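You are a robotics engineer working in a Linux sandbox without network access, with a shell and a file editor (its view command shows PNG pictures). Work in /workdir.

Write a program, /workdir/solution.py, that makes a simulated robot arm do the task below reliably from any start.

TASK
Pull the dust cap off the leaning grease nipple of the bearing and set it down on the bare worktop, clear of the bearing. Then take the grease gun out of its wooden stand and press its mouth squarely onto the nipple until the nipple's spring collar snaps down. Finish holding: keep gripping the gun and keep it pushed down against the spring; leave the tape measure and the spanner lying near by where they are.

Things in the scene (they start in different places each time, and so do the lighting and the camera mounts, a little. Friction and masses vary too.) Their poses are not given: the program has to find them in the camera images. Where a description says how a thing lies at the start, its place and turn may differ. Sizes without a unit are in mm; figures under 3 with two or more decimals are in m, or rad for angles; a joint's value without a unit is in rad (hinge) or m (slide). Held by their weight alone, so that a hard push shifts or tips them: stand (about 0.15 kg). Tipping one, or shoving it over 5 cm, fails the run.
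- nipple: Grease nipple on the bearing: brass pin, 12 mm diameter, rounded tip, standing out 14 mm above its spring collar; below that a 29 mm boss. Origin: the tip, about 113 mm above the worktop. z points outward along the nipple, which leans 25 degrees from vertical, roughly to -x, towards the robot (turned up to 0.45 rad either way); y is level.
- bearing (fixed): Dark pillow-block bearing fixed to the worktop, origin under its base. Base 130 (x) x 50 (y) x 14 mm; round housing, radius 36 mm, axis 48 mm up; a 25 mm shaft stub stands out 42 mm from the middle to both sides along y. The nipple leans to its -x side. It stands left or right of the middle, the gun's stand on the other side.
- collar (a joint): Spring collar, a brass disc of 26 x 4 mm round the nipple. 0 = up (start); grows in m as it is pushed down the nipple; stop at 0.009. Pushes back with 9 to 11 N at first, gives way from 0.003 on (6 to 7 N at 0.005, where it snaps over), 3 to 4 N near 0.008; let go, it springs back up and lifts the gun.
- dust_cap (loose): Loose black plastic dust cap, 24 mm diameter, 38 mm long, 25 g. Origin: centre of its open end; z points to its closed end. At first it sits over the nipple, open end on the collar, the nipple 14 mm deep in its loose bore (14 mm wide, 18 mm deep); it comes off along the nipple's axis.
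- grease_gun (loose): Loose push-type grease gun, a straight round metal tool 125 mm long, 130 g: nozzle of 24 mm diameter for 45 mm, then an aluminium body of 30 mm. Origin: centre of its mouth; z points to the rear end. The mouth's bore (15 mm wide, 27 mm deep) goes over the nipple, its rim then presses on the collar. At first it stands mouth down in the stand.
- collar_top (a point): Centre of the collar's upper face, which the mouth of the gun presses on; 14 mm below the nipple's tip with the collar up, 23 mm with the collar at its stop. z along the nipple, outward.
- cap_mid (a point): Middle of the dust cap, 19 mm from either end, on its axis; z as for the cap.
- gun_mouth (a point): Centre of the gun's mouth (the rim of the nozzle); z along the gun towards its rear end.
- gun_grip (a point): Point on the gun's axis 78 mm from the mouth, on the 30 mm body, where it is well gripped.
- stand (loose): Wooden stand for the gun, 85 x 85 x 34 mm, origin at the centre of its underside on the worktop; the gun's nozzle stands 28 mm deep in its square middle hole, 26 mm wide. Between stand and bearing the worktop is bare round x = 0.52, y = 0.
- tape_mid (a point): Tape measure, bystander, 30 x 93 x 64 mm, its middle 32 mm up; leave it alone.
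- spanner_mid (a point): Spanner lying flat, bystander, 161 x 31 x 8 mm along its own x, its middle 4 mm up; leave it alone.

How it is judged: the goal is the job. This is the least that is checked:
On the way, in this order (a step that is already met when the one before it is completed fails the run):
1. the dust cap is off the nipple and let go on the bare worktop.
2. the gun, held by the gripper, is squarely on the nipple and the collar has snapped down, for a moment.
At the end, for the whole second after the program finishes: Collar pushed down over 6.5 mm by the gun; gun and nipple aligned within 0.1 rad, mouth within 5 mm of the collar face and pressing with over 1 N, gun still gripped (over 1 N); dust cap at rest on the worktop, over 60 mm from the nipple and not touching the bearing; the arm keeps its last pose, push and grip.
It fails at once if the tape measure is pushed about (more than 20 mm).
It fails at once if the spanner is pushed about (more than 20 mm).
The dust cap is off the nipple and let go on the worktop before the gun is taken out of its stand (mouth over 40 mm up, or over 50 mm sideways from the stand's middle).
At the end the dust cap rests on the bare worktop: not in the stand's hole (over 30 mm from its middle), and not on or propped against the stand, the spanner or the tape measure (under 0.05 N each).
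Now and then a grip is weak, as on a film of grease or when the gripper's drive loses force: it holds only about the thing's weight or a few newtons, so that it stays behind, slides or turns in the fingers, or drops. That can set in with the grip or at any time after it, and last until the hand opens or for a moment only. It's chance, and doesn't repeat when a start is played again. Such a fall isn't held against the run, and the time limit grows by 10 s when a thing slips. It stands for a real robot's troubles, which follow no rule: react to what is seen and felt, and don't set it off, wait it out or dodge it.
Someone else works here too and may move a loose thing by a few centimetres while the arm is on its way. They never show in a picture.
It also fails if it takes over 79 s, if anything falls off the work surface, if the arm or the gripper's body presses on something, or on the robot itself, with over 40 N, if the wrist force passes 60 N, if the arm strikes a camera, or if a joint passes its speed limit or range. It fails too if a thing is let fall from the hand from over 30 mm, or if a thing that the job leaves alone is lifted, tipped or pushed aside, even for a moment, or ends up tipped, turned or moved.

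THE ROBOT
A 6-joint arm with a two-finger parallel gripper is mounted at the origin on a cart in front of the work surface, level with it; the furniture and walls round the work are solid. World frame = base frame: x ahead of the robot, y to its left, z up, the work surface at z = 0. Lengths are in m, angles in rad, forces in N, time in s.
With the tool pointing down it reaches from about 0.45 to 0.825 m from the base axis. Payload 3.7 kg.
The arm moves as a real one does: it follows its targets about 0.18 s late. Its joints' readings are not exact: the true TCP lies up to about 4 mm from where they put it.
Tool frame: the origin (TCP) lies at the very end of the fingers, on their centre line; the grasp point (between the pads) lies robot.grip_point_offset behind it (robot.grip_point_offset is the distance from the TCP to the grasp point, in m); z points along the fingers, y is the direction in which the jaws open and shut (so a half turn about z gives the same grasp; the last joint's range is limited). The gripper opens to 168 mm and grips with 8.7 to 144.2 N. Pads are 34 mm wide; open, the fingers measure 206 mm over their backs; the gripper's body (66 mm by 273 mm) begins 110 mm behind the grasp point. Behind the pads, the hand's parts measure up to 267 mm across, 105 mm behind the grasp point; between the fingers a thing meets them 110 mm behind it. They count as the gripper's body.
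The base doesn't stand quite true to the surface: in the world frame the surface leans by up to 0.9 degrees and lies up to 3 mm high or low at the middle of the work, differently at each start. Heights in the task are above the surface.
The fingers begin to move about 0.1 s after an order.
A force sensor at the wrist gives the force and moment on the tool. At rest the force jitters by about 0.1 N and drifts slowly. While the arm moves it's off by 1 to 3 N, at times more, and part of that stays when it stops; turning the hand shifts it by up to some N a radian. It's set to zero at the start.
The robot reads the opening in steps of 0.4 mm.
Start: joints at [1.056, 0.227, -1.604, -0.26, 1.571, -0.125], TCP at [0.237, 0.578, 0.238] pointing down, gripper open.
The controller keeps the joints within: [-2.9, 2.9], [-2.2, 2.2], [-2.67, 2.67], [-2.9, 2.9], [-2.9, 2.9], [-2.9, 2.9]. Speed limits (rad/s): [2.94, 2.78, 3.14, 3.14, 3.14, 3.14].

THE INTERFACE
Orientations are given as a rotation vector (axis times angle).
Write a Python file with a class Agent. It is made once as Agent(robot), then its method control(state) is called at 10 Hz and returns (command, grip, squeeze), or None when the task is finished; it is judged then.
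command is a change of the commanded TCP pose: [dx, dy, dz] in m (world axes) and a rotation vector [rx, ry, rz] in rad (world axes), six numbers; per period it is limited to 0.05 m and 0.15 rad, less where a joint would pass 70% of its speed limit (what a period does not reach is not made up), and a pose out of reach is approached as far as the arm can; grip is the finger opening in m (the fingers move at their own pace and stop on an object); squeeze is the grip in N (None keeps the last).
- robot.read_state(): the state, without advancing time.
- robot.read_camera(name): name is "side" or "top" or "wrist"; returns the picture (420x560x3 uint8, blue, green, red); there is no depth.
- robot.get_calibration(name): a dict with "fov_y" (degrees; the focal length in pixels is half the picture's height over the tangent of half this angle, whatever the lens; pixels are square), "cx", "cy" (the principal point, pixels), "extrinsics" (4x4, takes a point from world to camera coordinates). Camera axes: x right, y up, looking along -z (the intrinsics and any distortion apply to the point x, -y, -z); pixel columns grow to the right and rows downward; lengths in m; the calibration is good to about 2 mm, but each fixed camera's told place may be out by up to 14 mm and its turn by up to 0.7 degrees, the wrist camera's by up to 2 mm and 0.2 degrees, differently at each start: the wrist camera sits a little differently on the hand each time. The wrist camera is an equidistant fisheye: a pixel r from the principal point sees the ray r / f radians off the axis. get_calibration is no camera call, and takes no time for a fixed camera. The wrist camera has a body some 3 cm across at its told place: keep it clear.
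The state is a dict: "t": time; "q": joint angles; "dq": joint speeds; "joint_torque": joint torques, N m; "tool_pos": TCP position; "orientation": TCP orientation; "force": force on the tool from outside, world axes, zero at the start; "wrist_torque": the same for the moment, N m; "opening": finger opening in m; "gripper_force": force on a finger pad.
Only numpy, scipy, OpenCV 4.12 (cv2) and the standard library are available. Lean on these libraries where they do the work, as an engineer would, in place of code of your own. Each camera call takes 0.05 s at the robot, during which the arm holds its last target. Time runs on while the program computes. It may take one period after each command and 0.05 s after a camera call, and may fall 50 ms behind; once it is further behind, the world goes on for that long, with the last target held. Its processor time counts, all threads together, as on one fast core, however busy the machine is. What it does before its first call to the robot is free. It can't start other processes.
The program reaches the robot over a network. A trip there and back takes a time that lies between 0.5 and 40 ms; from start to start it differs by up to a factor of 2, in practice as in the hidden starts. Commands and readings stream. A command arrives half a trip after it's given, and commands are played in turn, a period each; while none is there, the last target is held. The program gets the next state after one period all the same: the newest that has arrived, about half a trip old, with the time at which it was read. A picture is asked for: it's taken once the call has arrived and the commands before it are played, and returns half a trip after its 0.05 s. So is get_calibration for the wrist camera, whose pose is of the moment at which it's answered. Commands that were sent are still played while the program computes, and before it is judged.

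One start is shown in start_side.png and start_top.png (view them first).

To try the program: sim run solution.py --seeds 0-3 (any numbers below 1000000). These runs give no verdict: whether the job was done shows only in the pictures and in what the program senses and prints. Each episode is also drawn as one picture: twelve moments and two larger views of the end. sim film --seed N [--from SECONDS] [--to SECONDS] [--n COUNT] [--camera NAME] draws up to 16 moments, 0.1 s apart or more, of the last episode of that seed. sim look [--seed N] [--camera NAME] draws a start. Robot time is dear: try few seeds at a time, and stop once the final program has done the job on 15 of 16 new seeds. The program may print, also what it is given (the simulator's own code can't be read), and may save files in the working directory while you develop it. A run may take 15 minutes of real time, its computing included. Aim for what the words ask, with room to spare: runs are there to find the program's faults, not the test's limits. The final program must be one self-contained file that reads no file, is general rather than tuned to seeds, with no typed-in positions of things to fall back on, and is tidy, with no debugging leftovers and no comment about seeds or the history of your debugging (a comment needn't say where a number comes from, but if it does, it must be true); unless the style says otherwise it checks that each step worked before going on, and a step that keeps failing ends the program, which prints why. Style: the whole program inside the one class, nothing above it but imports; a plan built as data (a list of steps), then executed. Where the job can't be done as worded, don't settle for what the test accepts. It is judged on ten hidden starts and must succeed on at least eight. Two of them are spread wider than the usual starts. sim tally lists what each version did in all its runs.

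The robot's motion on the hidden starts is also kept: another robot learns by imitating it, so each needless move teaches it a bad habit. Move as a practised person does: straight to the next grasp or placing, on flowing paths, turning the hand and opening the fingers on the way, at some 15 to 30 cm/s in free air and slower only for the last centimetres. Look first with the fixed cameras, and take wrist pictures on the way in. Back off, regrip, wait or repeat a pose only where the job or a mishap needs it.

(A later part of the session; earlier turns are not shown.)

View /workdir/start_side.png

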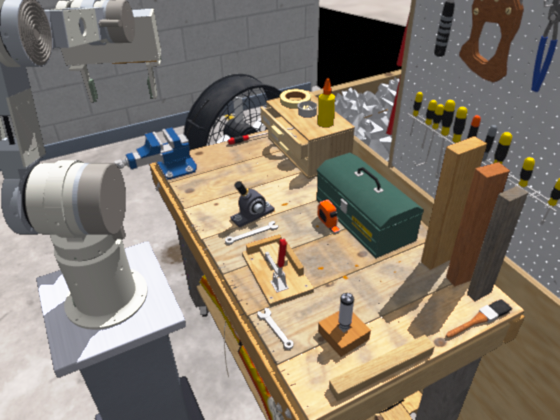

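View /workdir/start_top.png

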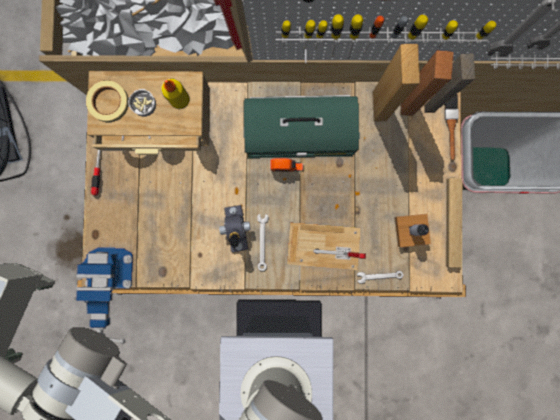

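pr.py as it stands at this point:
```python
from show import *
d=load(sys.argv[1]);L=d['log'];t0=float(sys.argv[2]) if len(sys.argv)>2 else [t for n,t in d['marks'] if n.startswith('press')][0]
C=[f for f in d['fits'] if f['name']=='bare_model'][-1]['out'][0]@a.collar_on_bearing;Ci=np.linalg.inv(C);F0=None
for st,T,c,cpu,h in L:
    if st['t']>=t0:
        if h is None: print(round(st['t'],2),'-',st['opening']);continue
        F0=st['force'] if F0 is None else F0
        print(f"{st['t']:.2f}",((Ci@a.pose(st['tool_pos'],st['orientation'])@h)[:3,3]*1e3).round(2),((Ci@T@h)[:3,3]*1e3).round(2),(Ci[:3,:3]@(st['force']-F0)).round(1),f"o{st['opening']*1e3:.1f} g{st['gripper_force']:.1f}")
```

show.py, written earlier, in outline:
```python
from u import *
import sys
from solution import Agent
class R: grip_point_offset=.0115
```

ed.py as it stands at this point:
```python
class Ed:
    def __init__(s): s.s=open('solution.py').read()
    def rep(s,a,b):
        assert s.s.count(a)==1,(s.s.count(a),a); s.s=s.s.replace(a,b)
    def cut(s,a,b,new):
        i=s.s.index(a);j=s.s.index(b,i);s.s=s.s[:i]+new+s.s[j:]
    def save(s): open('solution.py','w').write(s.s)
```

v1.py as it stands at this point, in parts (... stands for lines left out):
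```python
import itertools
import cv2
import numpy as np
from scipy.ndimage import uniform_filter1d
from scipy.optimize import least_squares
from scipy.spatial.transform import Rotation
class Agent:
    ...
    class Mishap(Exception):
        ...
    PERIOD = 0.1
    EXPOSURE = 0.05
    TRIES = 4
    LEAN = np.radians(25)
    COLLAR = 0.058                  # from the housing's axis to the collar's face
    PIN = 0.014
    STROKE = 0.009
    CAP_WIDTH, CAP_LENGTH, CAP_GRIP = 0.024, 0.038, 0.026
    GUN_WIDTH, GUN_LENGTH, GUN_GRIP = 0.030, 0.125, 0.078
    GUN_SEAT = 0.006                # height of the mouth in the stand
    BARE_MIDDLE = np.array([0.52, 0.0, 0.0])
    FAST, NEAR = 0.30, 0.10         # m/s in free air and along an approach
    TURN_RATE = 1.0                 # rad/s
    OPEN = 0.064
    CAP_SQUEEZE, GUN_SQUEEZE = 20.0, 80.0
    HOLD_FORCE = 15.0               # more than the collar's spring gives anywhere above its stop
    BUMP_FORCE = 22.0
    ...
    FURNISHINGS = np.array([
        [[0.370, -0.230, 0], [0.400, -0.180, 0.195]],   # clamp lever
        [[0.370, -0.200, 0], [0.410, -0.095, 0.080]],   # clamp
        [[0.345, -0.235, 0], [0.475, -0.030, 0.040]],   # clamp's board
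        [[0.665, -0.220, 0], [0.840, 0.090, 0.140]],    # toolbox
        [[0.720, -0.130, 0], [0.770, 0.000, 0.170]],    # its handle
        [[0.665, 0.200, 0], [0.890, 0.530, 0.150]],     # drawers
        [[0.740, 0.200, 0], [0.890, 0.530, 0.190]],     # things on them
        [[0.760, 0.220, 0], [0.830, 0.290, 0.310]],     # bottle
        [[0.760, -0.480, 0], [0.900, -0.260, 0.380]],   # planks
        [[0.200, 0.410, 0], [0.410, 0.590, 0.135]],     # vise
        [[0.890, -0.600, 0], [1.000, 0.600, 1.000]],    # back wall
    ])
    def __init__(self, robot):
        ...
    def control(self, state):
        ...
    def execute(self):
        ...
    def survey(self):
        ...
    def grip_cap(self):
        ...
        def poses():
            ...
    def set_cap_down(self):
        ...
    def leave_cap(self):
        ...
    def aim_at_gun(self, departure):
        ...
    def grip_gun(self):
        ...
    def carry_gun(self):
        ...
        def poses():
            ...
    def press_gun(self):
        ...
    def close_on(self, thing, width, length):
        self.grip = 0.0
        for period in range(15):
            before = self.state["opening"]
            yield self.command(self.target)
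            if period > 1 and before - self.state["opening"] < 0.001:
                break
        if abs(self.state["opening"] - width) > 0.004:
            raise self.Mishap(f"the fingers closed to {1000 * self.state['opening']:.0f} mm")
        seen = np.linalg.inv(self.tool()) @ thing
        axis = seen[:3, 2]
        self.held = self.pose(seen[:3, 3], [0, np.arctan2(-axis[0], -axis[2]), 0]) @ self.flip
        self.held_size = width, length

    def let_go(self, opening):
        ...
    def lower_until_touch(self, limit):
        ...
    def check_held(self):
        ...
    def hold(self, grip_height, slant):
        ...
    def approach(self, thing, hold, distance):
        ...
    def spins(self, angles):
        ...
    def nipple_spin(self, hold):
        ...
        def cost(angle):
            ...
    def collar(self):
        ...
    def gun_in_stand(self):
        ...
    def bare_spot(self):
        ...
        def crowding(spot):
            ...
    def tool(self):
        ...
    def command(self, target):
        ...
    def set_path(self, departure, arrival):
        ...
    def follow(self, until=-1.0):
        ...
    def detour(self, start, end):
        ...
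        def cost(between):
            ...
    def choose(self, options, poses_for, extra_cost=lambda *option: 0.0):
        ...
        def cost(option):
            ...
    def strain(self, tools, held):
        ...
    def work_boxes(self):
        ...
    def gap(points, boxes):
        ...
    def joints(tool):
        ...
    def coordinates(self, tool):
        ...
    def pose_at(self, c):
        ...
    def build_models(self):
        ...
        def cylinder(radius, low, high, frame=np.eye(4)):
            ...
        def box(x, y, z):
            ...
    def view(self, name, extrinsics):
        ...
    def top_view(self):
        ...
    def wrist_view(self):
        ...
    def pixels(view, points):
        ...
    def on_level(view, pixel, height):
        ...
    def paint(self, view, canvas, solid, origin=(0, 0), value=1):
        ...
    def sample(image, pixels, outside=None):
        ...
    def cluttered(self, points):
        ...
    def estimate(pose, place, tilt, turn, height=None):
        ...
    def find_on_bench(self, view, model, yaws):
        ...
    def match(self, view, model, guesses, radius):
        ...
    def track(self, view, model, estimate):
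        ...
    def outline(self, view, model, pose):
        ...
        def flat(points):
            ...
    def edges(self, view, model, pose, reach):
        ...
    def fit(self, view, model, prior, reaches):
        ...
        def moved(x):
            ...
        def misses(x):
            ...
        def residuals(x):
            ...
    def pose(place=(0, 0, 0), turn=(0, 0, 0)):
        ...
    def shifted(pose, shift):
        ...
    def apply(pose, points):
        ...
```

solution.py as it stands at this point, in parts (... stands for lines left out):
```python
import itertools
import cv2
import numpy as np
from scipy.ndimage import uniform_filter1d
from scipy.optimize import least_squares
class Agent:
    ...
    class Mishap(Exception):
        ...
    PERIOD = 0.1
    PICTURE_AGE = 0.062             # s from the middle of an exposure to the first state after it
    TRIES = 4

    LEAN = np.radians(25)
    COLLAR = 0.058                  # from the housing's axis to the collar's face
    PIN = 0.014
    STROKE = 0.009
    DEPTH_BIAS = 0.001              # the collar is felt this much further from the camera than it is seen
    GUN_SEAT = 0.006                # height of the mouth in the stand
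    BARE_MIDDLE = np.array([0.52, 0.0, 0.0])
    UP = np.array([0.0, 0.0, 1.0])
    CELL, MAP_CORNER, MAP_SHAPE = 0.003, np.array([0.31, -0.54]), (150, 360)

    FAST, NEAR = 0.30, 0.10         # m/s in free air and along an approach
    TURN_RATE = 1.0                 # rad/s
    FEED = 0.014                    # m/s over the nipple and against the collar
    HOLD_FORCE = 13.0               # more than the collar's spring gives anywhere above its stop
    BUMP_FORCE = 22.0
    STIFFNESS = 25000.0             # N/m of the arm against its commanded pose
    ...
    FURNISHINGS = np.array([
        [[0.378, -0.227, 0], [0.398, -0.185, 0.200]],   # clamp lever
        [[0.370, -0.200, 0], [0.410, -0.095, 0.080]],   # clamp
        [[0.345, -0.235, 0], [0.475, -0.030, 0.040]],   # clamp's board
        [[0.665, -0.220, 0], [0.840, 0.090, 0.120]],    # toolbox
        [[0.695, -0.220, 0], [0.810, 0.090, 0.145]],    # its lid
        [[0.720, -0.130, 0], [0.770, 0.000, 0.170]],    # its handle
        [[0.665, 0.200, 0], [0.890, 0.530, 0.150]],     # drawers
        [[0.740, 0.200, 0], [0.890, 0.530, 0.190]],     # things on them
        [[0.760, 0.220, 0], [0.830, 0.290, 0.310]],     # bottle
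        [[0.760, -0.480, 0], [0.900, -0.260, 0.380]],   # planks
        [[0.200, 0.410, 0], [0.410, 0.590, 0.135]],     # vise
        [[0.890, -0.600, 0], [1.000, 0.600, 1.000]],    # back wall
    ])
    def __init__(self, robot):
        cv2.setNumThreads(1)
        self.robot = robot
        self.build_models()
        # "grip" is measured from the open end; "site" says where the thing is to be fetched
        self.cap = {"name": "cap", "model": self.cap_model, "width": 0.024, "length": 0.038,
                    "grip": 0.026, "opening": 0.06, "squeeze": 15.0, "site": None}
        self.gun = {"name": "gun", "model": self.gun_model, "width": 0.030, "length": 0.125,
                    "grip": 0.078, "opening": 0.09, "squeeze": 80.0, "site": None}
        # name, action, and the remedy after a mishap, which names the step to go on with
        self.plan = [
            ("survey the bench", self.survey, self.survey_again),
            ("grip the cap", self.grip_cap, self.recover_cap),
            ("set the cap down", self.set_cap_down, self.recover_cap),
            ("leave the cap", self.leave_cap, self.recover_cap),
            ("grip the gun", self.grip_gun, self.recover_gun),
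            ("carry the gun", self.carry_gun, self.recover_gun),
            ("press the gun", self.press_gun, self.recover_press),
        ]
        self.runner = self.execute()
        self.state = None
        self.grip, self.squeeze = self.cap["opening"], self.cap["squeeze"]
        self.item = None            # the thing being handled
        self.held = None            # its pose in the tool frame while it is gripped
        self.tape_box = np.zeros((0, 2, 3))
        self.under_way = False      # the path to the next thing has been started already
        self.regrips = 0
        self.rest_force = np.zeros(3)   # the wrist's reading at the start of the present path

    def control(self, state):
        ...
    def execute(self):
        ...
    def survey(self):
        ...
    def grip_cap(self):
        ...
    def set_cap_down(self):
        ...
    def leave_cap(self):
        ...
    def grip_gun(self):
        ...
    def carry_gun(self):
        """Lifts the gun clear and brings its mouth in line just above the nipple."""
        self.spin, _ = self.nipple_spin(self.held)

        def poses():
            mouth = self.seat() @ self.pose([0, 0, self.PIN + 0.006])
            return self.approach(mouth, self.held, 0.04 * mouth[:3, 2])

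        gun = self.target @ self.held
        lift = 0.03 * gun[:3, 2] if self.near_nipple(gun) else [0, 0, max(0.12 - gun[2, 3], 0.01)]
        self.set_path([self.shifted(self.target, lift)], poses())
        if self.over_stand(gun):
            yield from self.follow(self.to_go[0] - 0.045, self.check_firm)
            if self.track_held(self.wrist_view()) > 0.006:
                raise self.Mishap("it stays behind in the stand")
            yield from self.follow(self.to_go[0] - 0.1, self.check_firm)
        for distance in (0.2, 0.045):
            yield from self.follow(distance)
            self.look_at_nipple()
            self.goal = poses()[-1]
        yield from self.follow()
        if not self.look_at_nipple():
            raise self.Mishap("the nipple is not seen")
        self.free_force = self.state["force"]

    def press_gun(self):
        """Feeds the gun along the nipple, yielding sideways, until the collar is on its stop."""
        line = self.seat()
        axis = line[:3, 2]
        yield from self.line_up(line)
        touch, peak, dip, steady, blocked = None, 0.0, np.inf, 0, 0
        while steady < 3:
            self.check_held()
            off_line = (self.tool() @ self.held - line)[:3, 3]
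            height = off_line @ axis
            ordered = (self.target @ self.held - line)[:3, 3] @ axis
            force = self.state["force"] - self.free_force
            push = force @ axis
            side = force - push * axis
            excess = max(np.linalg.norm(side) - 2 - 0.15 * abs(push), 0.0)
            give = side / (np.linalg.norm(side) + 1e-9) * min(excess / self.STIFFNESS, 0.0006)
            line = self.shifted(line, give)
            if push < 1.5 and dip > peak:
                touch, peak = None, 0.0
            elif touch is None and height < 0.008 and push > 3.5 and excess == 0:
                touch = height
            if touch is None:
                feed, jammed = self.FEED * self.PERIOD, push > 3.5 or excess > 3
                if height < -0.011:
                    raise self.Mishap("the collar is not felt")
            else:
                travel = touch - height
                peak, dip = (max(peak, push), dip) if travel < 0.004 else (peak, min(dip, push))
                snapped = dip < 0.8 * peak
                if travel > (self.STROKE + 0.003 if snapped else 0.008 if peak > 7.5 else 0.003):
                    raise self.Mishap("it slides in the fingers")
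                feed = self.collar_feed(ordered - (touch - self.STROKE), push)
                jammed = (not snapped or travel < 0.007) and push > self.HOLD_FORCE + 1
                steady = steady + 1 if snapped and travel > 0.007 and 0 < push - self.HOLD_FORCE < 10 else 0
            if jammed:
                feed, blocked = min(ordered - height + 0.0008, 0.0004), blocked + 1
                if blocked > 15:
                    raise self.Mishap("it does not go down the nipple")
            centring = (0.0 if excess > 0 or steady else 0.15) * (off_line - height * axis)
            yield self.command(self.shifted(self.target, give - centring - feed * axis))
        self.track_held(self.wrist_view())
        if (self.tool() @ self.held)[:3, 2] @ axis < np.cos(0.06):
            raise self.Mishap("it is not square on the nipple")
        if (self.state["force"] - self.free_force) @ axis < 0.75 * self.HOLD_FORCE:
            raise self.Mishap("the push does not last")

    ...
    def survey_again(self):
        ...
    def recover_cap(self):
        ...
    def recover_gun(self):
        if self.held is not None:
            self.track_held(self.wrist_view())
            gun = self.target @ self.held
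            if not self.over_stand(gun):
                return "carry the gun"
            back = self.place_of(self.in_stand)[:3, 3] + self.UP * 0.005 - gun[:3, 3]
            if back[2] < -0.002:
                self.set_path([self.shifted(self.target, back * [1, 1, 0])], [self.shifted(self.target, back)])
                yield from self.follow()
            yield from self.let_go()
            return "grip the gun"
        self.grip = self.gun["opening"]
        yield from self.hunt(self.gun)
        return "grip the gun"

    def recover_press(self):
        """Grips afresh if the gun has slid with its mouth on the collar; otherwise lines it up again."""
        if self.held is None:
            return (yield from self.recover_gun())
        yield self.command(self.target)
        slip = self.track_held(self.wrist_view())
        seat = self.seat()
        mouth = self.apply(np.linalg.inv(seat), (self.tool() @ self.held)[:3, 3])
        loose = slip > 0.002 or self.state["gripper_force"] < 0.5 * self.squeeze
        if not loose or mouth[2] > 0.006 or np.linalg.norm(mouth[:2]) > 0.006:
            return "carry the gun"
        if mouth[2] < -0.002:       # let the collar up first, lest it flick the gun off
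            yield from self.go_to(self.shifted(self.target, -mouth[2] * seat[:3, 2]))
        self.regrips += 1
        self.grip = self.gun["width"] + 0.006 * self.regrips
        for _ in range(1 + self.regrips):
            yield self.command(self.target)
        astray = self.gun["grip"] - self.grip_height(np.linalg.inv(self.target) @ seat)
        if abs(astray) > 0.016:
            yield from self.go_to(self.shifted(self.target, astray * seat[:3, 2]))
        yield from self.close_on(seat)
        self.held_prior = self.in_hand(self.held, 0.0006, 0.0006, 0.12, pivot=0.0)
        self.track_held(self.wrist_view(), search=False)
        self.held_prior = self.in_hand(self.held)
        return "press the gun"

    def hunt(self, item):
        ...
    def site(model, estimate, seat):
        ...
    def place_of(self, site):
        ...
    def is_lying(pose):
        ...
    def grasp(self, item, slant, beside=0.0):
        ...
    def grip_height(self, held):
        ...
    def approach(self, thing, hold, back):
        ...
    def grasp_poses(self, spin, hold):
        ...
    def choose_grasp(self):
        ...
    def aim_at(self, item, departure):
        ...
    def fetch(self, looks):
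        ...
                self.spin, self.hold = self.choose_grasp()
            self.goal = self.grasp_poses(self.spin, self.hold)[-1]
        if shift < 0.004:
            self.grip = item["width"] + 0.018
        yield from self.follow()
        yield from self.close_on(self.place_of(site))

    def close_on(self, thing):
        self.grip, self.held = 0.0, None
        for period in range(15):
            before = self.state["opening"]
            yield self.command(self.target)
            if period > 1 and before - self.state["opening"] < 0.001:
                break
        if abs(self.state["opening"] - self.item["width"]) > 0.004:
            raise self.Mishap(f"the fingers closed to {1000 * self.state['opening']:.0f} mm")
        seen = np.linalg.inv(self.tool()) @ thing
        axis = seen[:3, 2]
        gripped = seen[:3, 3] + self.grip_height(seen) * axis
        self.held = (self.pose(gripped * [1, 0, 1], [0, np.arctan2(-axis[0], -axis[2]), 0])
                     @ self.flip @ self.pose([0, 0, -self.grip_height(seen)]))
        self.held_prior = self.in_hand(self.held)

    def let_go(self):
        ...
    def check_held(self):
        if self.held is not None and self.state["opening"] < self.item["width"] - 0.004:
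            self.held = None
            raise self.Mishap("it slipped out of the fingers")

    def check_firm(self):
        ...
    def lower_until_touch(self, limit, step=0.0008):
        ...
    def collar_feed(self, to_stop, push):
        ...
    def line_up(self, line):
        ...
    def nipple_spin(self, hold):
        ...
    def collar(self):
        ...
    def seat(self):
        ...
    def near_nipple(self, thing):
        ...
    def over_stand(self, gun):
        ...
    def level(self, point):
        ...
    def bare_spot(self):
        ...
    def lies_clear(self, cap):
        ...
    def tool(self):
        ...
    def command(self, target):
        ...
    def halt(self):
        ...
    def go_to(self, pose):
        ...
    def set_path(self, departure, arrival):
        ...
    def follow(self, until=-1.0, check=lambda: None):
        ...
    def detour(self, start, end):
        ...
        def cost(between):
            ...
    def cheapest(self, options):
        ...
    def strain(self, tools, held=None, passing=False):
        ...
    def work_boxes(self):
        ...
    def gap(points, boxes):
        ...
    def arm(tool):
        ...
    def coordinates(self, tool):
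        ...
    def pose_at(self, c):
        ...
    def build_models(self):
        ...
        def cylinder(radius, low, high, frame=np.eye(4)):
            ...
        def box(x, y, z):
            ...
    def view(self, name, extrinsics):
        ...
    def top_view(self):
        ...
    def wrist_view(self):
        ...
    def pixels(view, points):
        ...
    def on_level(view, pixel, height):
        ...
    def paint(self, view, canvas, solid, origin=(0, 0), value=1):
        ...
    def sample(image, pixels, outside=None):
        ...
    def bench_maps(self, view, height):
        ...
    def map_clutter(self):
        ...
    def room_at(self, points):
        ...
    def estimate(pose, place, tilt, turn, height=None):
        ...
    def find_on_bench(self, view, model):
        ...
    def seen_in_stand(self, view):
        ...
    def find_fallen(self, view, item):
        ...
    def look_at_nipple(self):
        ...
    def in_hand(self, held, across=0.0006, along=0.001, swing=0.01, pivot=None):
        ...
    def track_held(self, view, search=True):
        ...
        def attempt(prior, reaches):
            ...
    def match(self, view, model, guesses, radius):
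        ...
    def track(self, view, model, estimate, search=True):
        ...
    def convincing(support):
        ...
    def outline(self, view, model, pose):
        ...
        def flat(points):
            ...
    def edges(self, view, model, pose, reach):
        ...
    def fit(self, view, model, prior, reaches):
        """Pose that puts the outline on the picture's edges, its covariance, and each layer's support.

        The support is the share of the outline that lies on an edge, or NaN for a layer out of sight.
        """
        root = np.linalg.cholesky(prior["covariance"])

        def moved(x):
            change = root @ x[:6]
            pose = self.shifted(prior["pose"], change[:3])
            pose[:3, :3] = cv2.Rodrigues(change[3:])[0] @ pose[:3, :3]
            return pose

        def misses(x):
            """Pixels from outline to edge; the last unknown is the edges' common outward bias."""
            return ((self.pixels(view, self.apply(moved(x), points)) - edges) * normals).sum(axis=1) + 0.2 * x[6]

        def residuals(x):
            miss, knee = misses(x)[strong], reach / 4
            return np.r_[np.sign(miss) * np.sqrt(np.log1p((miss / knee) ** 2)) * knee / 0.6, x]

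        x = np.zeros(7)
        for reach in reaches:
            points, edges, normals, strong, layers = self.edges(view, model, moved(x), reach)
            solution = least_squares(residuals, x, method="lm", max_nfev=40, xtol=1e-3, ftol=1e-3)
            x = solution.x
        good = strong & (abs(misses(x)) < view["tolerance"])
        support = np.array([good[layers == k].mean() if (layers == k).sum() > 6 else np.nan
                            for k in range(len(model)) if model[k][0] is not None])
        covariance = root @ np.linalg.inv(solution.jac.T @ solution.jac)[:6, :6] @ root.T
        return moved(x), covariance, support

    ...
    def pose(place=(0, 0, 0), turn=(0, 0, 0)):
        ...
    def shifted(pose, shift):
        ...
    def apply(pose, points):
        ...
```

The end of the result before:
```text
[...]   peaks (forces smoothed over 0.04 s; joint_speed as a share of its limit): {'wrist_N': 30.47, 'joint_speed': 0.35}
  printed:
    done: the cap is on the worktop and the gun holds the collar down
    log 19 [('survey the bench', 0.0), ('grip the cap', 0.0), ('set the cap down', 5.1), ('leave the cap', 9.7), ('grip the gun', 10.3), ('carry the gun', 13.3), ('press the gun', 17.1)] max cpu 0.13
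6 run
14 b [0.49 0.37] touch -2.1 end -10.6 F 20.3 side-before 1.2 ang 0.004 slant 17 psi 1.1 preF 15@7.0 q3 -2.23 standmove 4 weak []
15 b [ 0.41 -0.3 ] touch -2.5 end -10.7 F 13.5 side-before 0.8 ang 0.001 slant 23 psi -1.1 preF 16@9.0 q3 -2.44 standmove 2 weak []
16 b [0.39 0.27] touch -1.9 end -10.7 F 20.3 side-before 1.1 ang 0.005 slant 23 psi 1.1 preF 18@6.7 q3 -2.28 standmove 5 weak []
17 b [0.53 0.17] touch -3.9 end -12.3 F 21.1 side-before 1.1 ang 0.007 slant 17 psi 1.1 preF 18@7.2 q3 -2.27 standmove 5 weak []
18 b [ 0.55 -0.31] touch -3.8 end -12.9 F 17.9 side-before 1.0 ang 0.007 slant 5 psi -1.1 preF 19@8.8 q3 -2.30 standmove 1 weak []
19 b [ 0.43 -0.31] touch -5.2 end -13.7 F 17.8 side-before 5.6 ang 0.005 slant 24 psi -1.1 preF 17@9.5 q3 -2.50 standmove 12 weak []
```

```bash
cd /workdir; python3 show.py 19; python3 pr.py 19 17.9 | head -24
```

View /workdir/a.png

```bash
cd /workdir; cp $(ls -t pics/film_*_32.png | head -1) a0.png
```

View /workdir/a0.png

```text
1 2.7 capped_model [ 454.5 -290.8   -4.3] [-0.004 -0.001  1.   ] col [ 429.8 -287.4   96.2] [0.62 0.22] [0.4 1.5 2.5]
1 2.7 capped_model [ 450.  -317.9   -3.1] [-0.003  0.019  1.   ] col [ 425.6 -311.8   97.3] [1. 1.] [0.2 0.9 1.6]
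2 3.2 capped_model [ 450.8 -314.9   -1. ] [-0.006  0.019  1.   ] col [ 426.  -308.9   99.3] [0.98 0.98] [0.2 0.3 1.3]
3 3.7 capped_model [ 451.6 -312.8    0.8] [-0.011  0.014  1.   ] col [ 426.3 -307.4  101.1] [0.46 0.95] [0.2 0.3 1.1]
3 3.7 capped_model [ 452.  -311.7    1.2] [-0.023 -0.022  0.999] col [ 425.4 -310.2  101.2] [1. 1.] [0.3 0.3 1.4]
4 6.9 stand_model [409.5 193.6  -0.1] [0. 0. 1.] col  [ nan 0.83] [2.  4.4 4.5]
4 6.9 stand_model [440.4 199.1   0.6] [0.001 0.001 1.   ] col  [ nan 0.39] [1.3 2.9 2.8]
5 10.3 cap_model [517.8   0.2   1.2] [ 0.04  -0.01   0.999] col  [1.] [1.5 0.2 2.4]
6 10.9 stand_model [404.4 196.4 -11.2] [-0.    -0.007  1.   ] col  [0.78 1.  ] [1.1 0.8 1.6]
7 11.4 stand_model [408.4 189.5 -10.9] [ 0.001 -0.008  1.   ] col  [0.89 1.  ] [0.7 0.2 1.3]
8 11.9 stand_model [413.  188.2  -4.1] [-0.004 -0.005  1.   ] col  [0.81 1.  ] [0.4 0.2 0.9]
9 13.7 held_model [32.3  0.7 60.4] [-0.418 -0.001 -0.908] col  [1.  1.  0.5] [0.4 0.2 0.5]
10 15.5 held_model [31.9  0.6 60.4] [-0.414  0.    -0.91 ] col  [1.   0.94 1.  ] [0.3 0.1 0.6]
10 15.5 bare_model [ 451.4 -313.9   -3.1] [-0.022 -0.019  1.   ] col [ 425.  -312.1   97. ] [0.75 1.  ] [0.2 0.7 1.6]
11 16.1 held_model [31.9  0.7 60.4] [-0.413 -0.    -0.911] col  [1.   0.94 1.  ] [0.3 0.1 0.6]
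11 16.1 bare_model [ 451.3 -312.4   -2.7] [-0.019 -0.021  1.   ] col [ 425.2 -310.7   97.5] [0.96 0.95] [0.2 0.3 1.4]
12 17.0 held_model [32.   0.7 60.5] [-0.414 -0.    -0.91 ] col  [1.   0.94 1.  ] [0.3 0.1 0.6]
12 17.0 bare_model [ 452.  -312.2    0.7] [-0.013 -0.015  1.   ] col [ 426.5 -309.9  101. ] [1.   0.99] [0.3 0.5 1. ]
13 22.1 held_model [31.2  0.7 60.8] [-0.406 -0.001 -0.914] col  [1.   1.   0.84] [0.3 0.2 0.6]
17.91 [ 1.04  0.12 13.16] [-0.61  0.33  8.02] [0. 0. 0.] o28.8 g80.0
18.01 [ 0.57  0.31 11.59] [-0.73  0.36  6.62] [-0.2 -0.1 -0.2] o28.8 g80.0
18.11 [ 0.21  0.44 10.12] [-0.8   0.37  5.22] [ 0.3  0.5 -0. ] o28.8 g80.0
18.21 [-0.03  0.51  8.7 ] [-0.83  0.38  3.82] [-0.   0.6  0.3] o28.8 g80.0
18.31 [-0.21  0.55  7.29] [-0.84  0.38  2.42] [0.3 0.1 0.4] o28.8 g80.0
18.41 [-0.38  0.6   5.86] [-0.82  0.37  1.02] [0.  0.9 0.6] o28.8 g80.0
18.51 [-0.45  0.95  4.35] [-0.79  0.31 -0.38] [-0.2  2.1  1.2] o28.8 g80.0
18.61 [-0.4   1.13  2.88] [-0.79  0.33 -1.78] [-0.   3.2  0.9] o28.8 g80.0
18.71 [-0.33  1.11  1.48] [-0.8   0.36 -3.18] [-0.   3.4  0.8] o28.8 g80.0
18.81 [-0.27  1.04  0.1 ] [-0.8   0.39 -4.58] [0.2 3.4 1.4] o28.8 g80.0
18.91 [-0.25  1.   -1.27] [-0.81  0.45 -5.98] [-0.   4.1  0.9] o28.8 g80.0
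19.01 [-0.23  0.97 -2.64] [-0.82  0.57 -7.38] [-0.2  5.4  0.5] o28.8 g80.0
19.11 [-0.22  0.94 -4.02] [-0.84  0.66 -8.78] [-0.3  4.8  0.5] o28.8 g80.0
19.21 [ 0.03  0.65 -5.17] [-0.88  0.75 -5.97] [-1.7  6.3 12.4] o28.8 g80.0
19.31 [ 0.09  0.6  -6.33] [-0.9   0.82 -6.37] [-1.4  5.9 11.9] o28.8 g80.0
19.41 [ 0.04  0.7  -6.58] [-0.92  0.88 -6.77] [-0.9  5.   9.4] o28.8 g80.0
19.51 [ 0.12  0.79 -6.18] [-0.92  0.89 -6.98] [-1.7  3.6  9.9] o28.8 g80.0
19.61 [ 0.24  0.77 -6.  ] [-0.94  0.92 -6.8 ] [-1.8  4.2 10.1] o28.8 g80.0
19.71 [ 0.24  0.76 -6.  ] [-0.96  0.95 -6.8 ] [-1.9  4.2 10. ] o28.8 g80.0
19.81 [ 0.23  0.78 -6.01] [-0.97  0.96 -6.81] [-1.7  3.8 10.5] o28.8 g80.0
19.91 [ 0.22  0.79 -6.02] [-0.97  0.96 -6.82] [-1.3  3.7 10.6] o28.8 g80.0
20.01 [ 0.21  0.8  -6.02] [-1.07  1.02 -8.22] [-0.9  3.7 11.2] o28.8 g80.0
20.11 [ 0.2   0.81 -6.03] [-1.16  1.08 -9.62] [-1.   3.6 11.2] o28.8 g80.0
20.21 [ 0.25  0.68 -6.2 ] [ -1.19   1.13 -11.02] [-1.6  5.2 11.8] o28.8 g80.0
```

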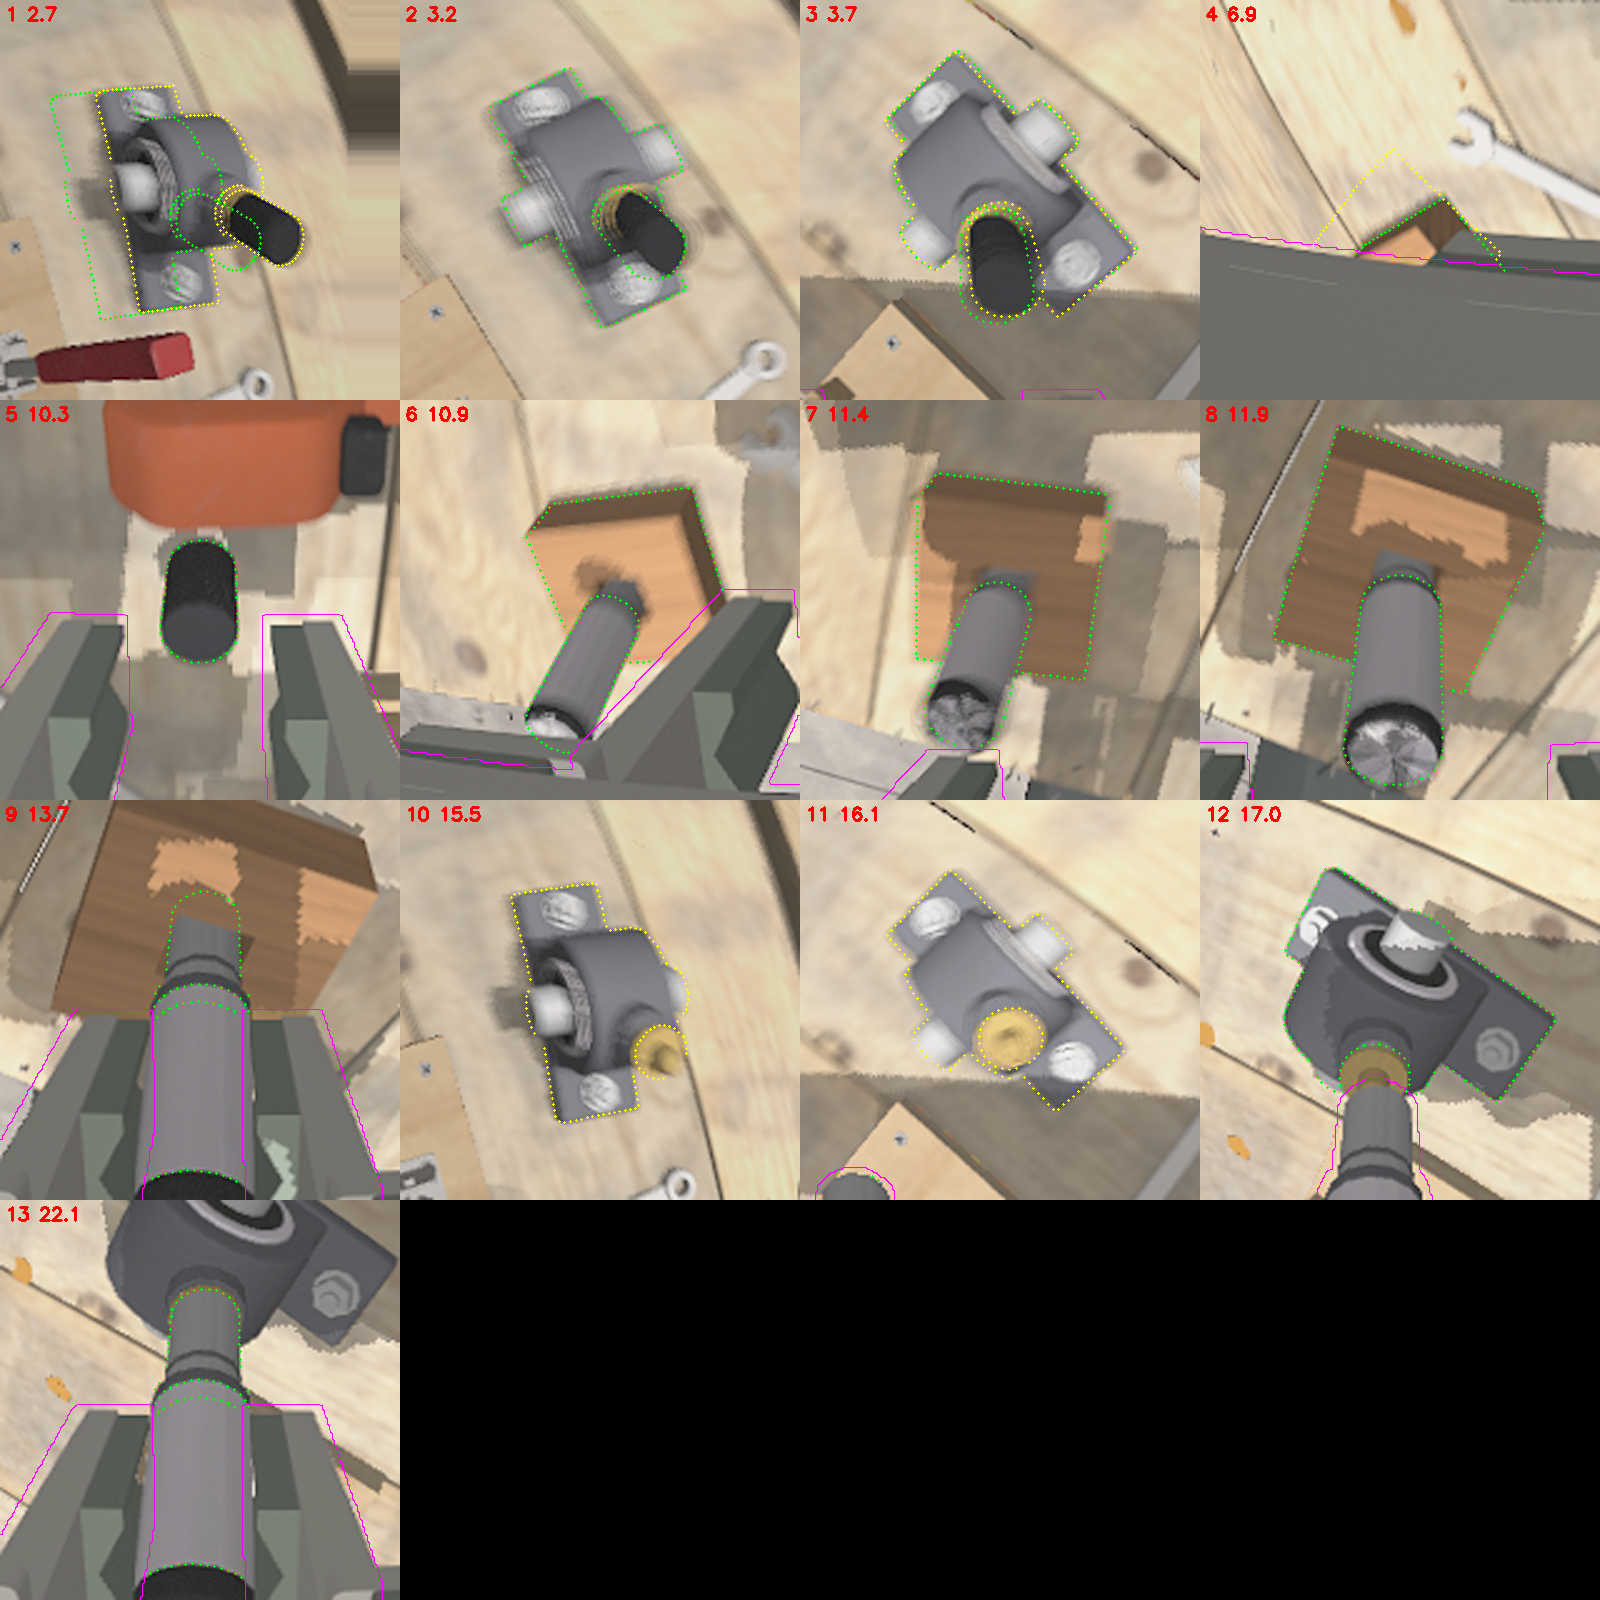

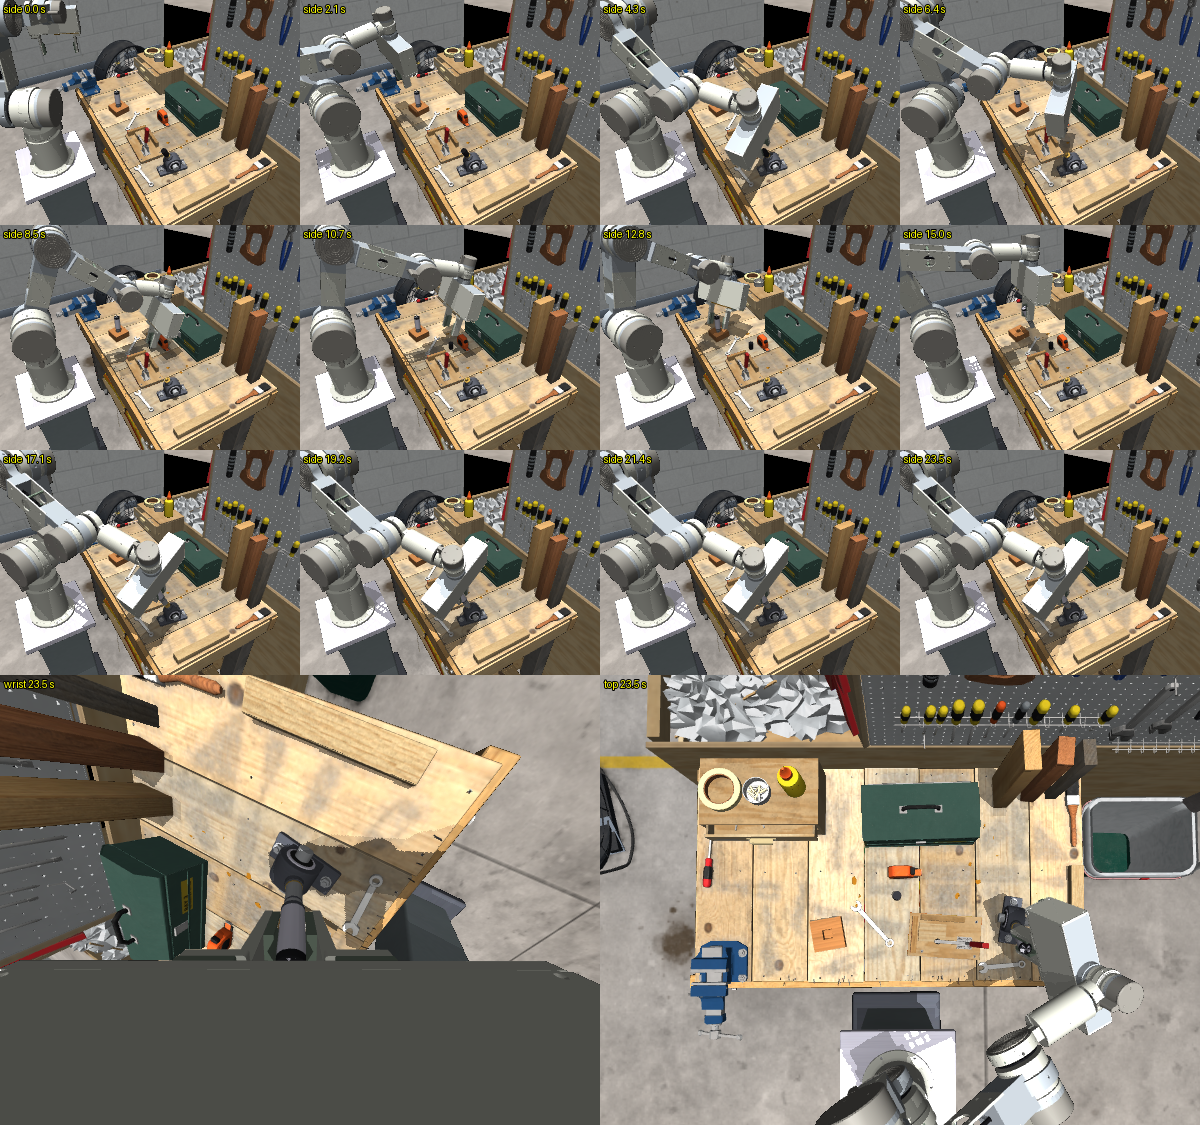

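```bash
cd /workdir; cat > t7.py <<'E'
from show import *
class RR(R):
    def read_camera(s,n): return s.im
r=RR();a=Agent(r);out=[]
def cyl(rad,l,h):
    an=np.linspace(0,2*np.pi,28,endpoint=False);return np.array([[rad*np.cos(t),rad*np.sin(t),z] for z in (l,h) for t in an])
wide=[('dark',[cyl(.015,.1185,.124)])]+a.held_model[1:]
for k in (3,4,5,6,9,11,12,13,14,15,16,17,18,19):
    d=load(k);a.calibration=d['cal'];L=d['log'];tp=[t for n,t in d['marks'] if n.startswith('press')][0]
    fb=[f for f in d['fits'] if f['name']=='bare_model' and f['t']<tp+.3][-1];fh=[f for f in d['fits'] if f['name']=='held_model' and f['view']==fb['view']][0]
    r.im=d['ims'][fb['view']];v=a.view('wrist',np.eye(4));v.update(from_world=fb['E'],hidden=fb['hidden'])
    ax=(fb['out'][0]@a.collar_on_bearing)[:3,2];rows=[l[0] for l in L if l[0]['t']>=tp];i=np.argmax([(s['force']-rows[0]['force'])@ax>(3.5 if k in(11,12,13) else 5.5) for s in rows]);Tc=a.pose(rows[i]['tool_pos'],rows[i]['orientation'])
    def err(B,h): return (np.linalg.inv(B@a.collar_on_bearing)@Tc@h)[2,3]*1e3+(.2 if k in(11,12,13) else .5)
    B0=fb['out'][0];h0=fh['out'][0];hp=fh['prior']['pose']
    flat=a.pose(B0[:3,3],[0,0,np.arctan2(B0[1,0],B0[0,0])])
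    B1=a.fit(v,a.bare_model,a.estimate(flat,.01,.008,.1),(4,2,2))[0]
    vh=dict(v,from_world=fh['E']);a.state=dict(opening=.029);hid=np.zeros_like(v['hidden']);hid[320:]=1
    for s in a.palm:a.paint(vh,hid,s)
    vh['hidden']=hid
    h1,_,s1=a.fit(vh,wide,a.in_hand(hp,.003,.004,.01),(4,2,2))
    h2,_,s2=a.fit(vh,wide,a.in_hand(hp,.003,.004,.03),(4,2,2))
    o=[err(B0,hp),err(B0,h0),err(B1,h0),err(B1,h1),err(B1,h2),err(B0,h1)];out.append(o);print(k,np.round(o,1),s1.round(2),round(np.degrees(np.arcsin(-h0[0,2]))))
print(np.mean(out,0),np.std(out,0))
E
python3 t7.py
```

```text
3 [-1.1 -3.  -2.1 -3.8 -2.8 -4.7] [0.92 0.94 1.  ] 24
4 [-0.9 -1.8 -1.5 -3.5 -3.  -3.8] [1.   0.94 0.92] 17
5 [-1.  -3.4 -1.7 -3.8 -2.1 -5.5] [1.   0.88 1.  ] 23
6 [-2.8 -3.2 -1.9 -1.7 -1.3 -3. ] [0.93 0.94 0.85] 17
9 [-1.  -2.4 -2.4 -4.  -3.5 -4. ] [1.   1.   0.97] 24
11 [-0.7 -2.  -1.9 -0.2  0.4 -0.4] [1.   1.   0.78] 11
12 [-1.6 -1.9 -1.2  1.4  1.7  0.6] [1.   0.92 0.56] 5
13 [-2.2 -3.  -3.  -2.9 -2.4 -2.9] [1.   0.88 0.89] 17
14 [ 0.  -1.6 -1.5 -4.  -3.8 -4.1] [1.   1.   0.88] 17
15 [ 1.3 -2.  -2.5 -5.3 -4.7 -4.7] [1.   0.88 0.97] 24
16 [ 0.6 -1.4 -2.2 -4.3 -3.6 -3.5] [1.   1.   0.97] 24
17 [-3.8 -3.4 -4.1 -3.3 -2.9 -2.6] [1.   0.82 0.89] 18
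18 [-1.5 -3.3 -2.6  0.8  1.   0.1] [1.   0.85 0.28] 6
19 [-5.  -4.7 -4.4 -4.5 -4.2 -4.8] [1.   0.89 0.97] 24
[-1.4112 -2.6606 -2.3562 -2.7848 -2.2402 -3.0889] [1.5891 0.8798 0.9113 1.982  1.9051 1.8525]
```

```bash
cd /workdir; python3 - <<'E'
from ed import *
e=Ed()
e.rep("DEPTH_BIAS = 0.001 ","DEPTH_BIAS = 0.003 ")
e.rep('miss, knee = misses(x)[strong], reach / 4','miss, knee = misses(x)[strong], view["tolerance"] * reach / 4')
e.rep('* knee / 0.6, x]','* knee / noise, x]')
e.rep('''        root = np.linalg.cholesky(prior["covariance"])
''','''        root = np.linalg.cholesky(prior["covariance"])
        noise = 0.6 * view["tolerance"] ** 1.5
''')
e.rep('''        yield from self.follow()
        yield from self.close_on(self.place_of(site))
''','''        yield from self.follow()
        self.grip = 0.0
        yield self.command(self.target)
        if item is self.gun:        # a still picture, before the fingers get there
            self.track(self.wrist_view(), site["model"], site["estimate"], search=False)
        yield from self.close_on(self.place_of(site))
''')
e.rep("if period > 1 and before","if period > 0 and before")
e.rep("elif touch is None and height < 0.008 and push > 3.5 and excess == 0:","elif touch is None and push > 3.5 and height < (0.003 if excess > 0 else 0.008):")
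e.rep('''        yield from self.close_on(seat)
''','''        self.grip = 0.0
        yield self.command(self.target)
        yield from self.close_on(seat)
''')
e.rep("self.grip, self.held = 0.0, None\n        for period","self.held = None\n        for period")
e.rep('''    def close_on(self, thing):
''','''    def close_on(self, thing):
        """Waits for the closing fingers to stop on the thing, and notes how it sits between them."""
''')
e.save()
E
. ./mk.sh; mk a "dict(capdrop=0.75,gundrop=1.7)";  mk b "dict(capdrop=1.15,gundrop=2.1)"
sim run dev_a.py --seeds 12-13 | grep -v drawn; sim run dev_b.py --seeds 16-17| grep -v drawn
```

```text
seed 12: ran (32.06 s, 1.12 s of it while the program computed)
  peaks (forces smoothed over 0.04 s; joint_speed as a share of its limit): {'wrist_N': 12.02, 'joint_speed': 0.51}
  printed:
    6.5 s, set the cap down: it slipped out of the fingers
    13.5 s, carry the gun: it slipped out of the fingers
    16.6 s, grip the gun: the gun is not seen where it was
    19.7 s, grip the gun: the gun is not seen where it was
    25.2 s, grip the gun: the gun is not seen where it was
    30.6 s, grip the gun: the gun is not seen where it was
    giving up: 'grip the gun' failed 4 times
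    log 20 [('survey the bench', 0.0), ('grip the cap', 0.0), ('set the cap down', 5.2), ('grip the gun', 7.5), ('carry the gun', 10.9), ('grip the gun', 14.2), ('grip the gun', 17.8), ('grip the gun', 23.1), ('grip the gun', 28.5)] max cpu 0.27
seed 13: stopped at 23.31 s: the force at the wrist passed 60 N (23.31 s, 1.02 s of it while the program computed)
  peaks (forces smoothed over 0.04 s; joint_speed as a share of its limit): {'wrist_N': 65.31, 'joint_speed': 0.3}
  printed:
    6.5 s, set the cap down: it slipped out of the fingers
    11.8 s, set the cap down: the cap is nowhere to be seen
    15.0 s, grip the cap: the cap is not seen where it was
    21.6 s, carry the gun: it slipped out of the fingers
    23.3 s, grip the gun: the hand met something
2 run
seed 16: ran (28.56 s, 1.31 s of it while the program computed)
  peaks (forces smoothed over 0.04 s; joint_speed as a share of its limit): {'wrist_N': 16.11, 'joint_speed': 0.4}
  printed:
    6.8 s, set the cap down: it slipped out of the fingers
    15.4 s, carry the gun: it slipped out of the fingers
    done: the cap is on the worktop and the gun holds the collar down
    log 21 [('survey the bench', 0.0), ('grip the cap', 0.0), ('set the cap down', 5.1), ('grip the gun', 10.0), ('carry the gun', 12.5), ('grip the gun', 16.4), ('carry the gun', 19.1), ('press the gun', 22.7)] max cpu 0.31
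seed 17: stopped at 8.75 s: the force at the wrist passed 60 N (8.75 s, 0.22 s of it while the program computed)
  peaks (forces smoothed over 0.04 s; joint_speed as a share of its limit): {'wrist_N': 62.62, 'joint_speed': 0.27}
  printed:
    4.8 s, set the cap down: it slipped out of the fingers
    8.7 s, grip the cap: the hand met something
2 run
```

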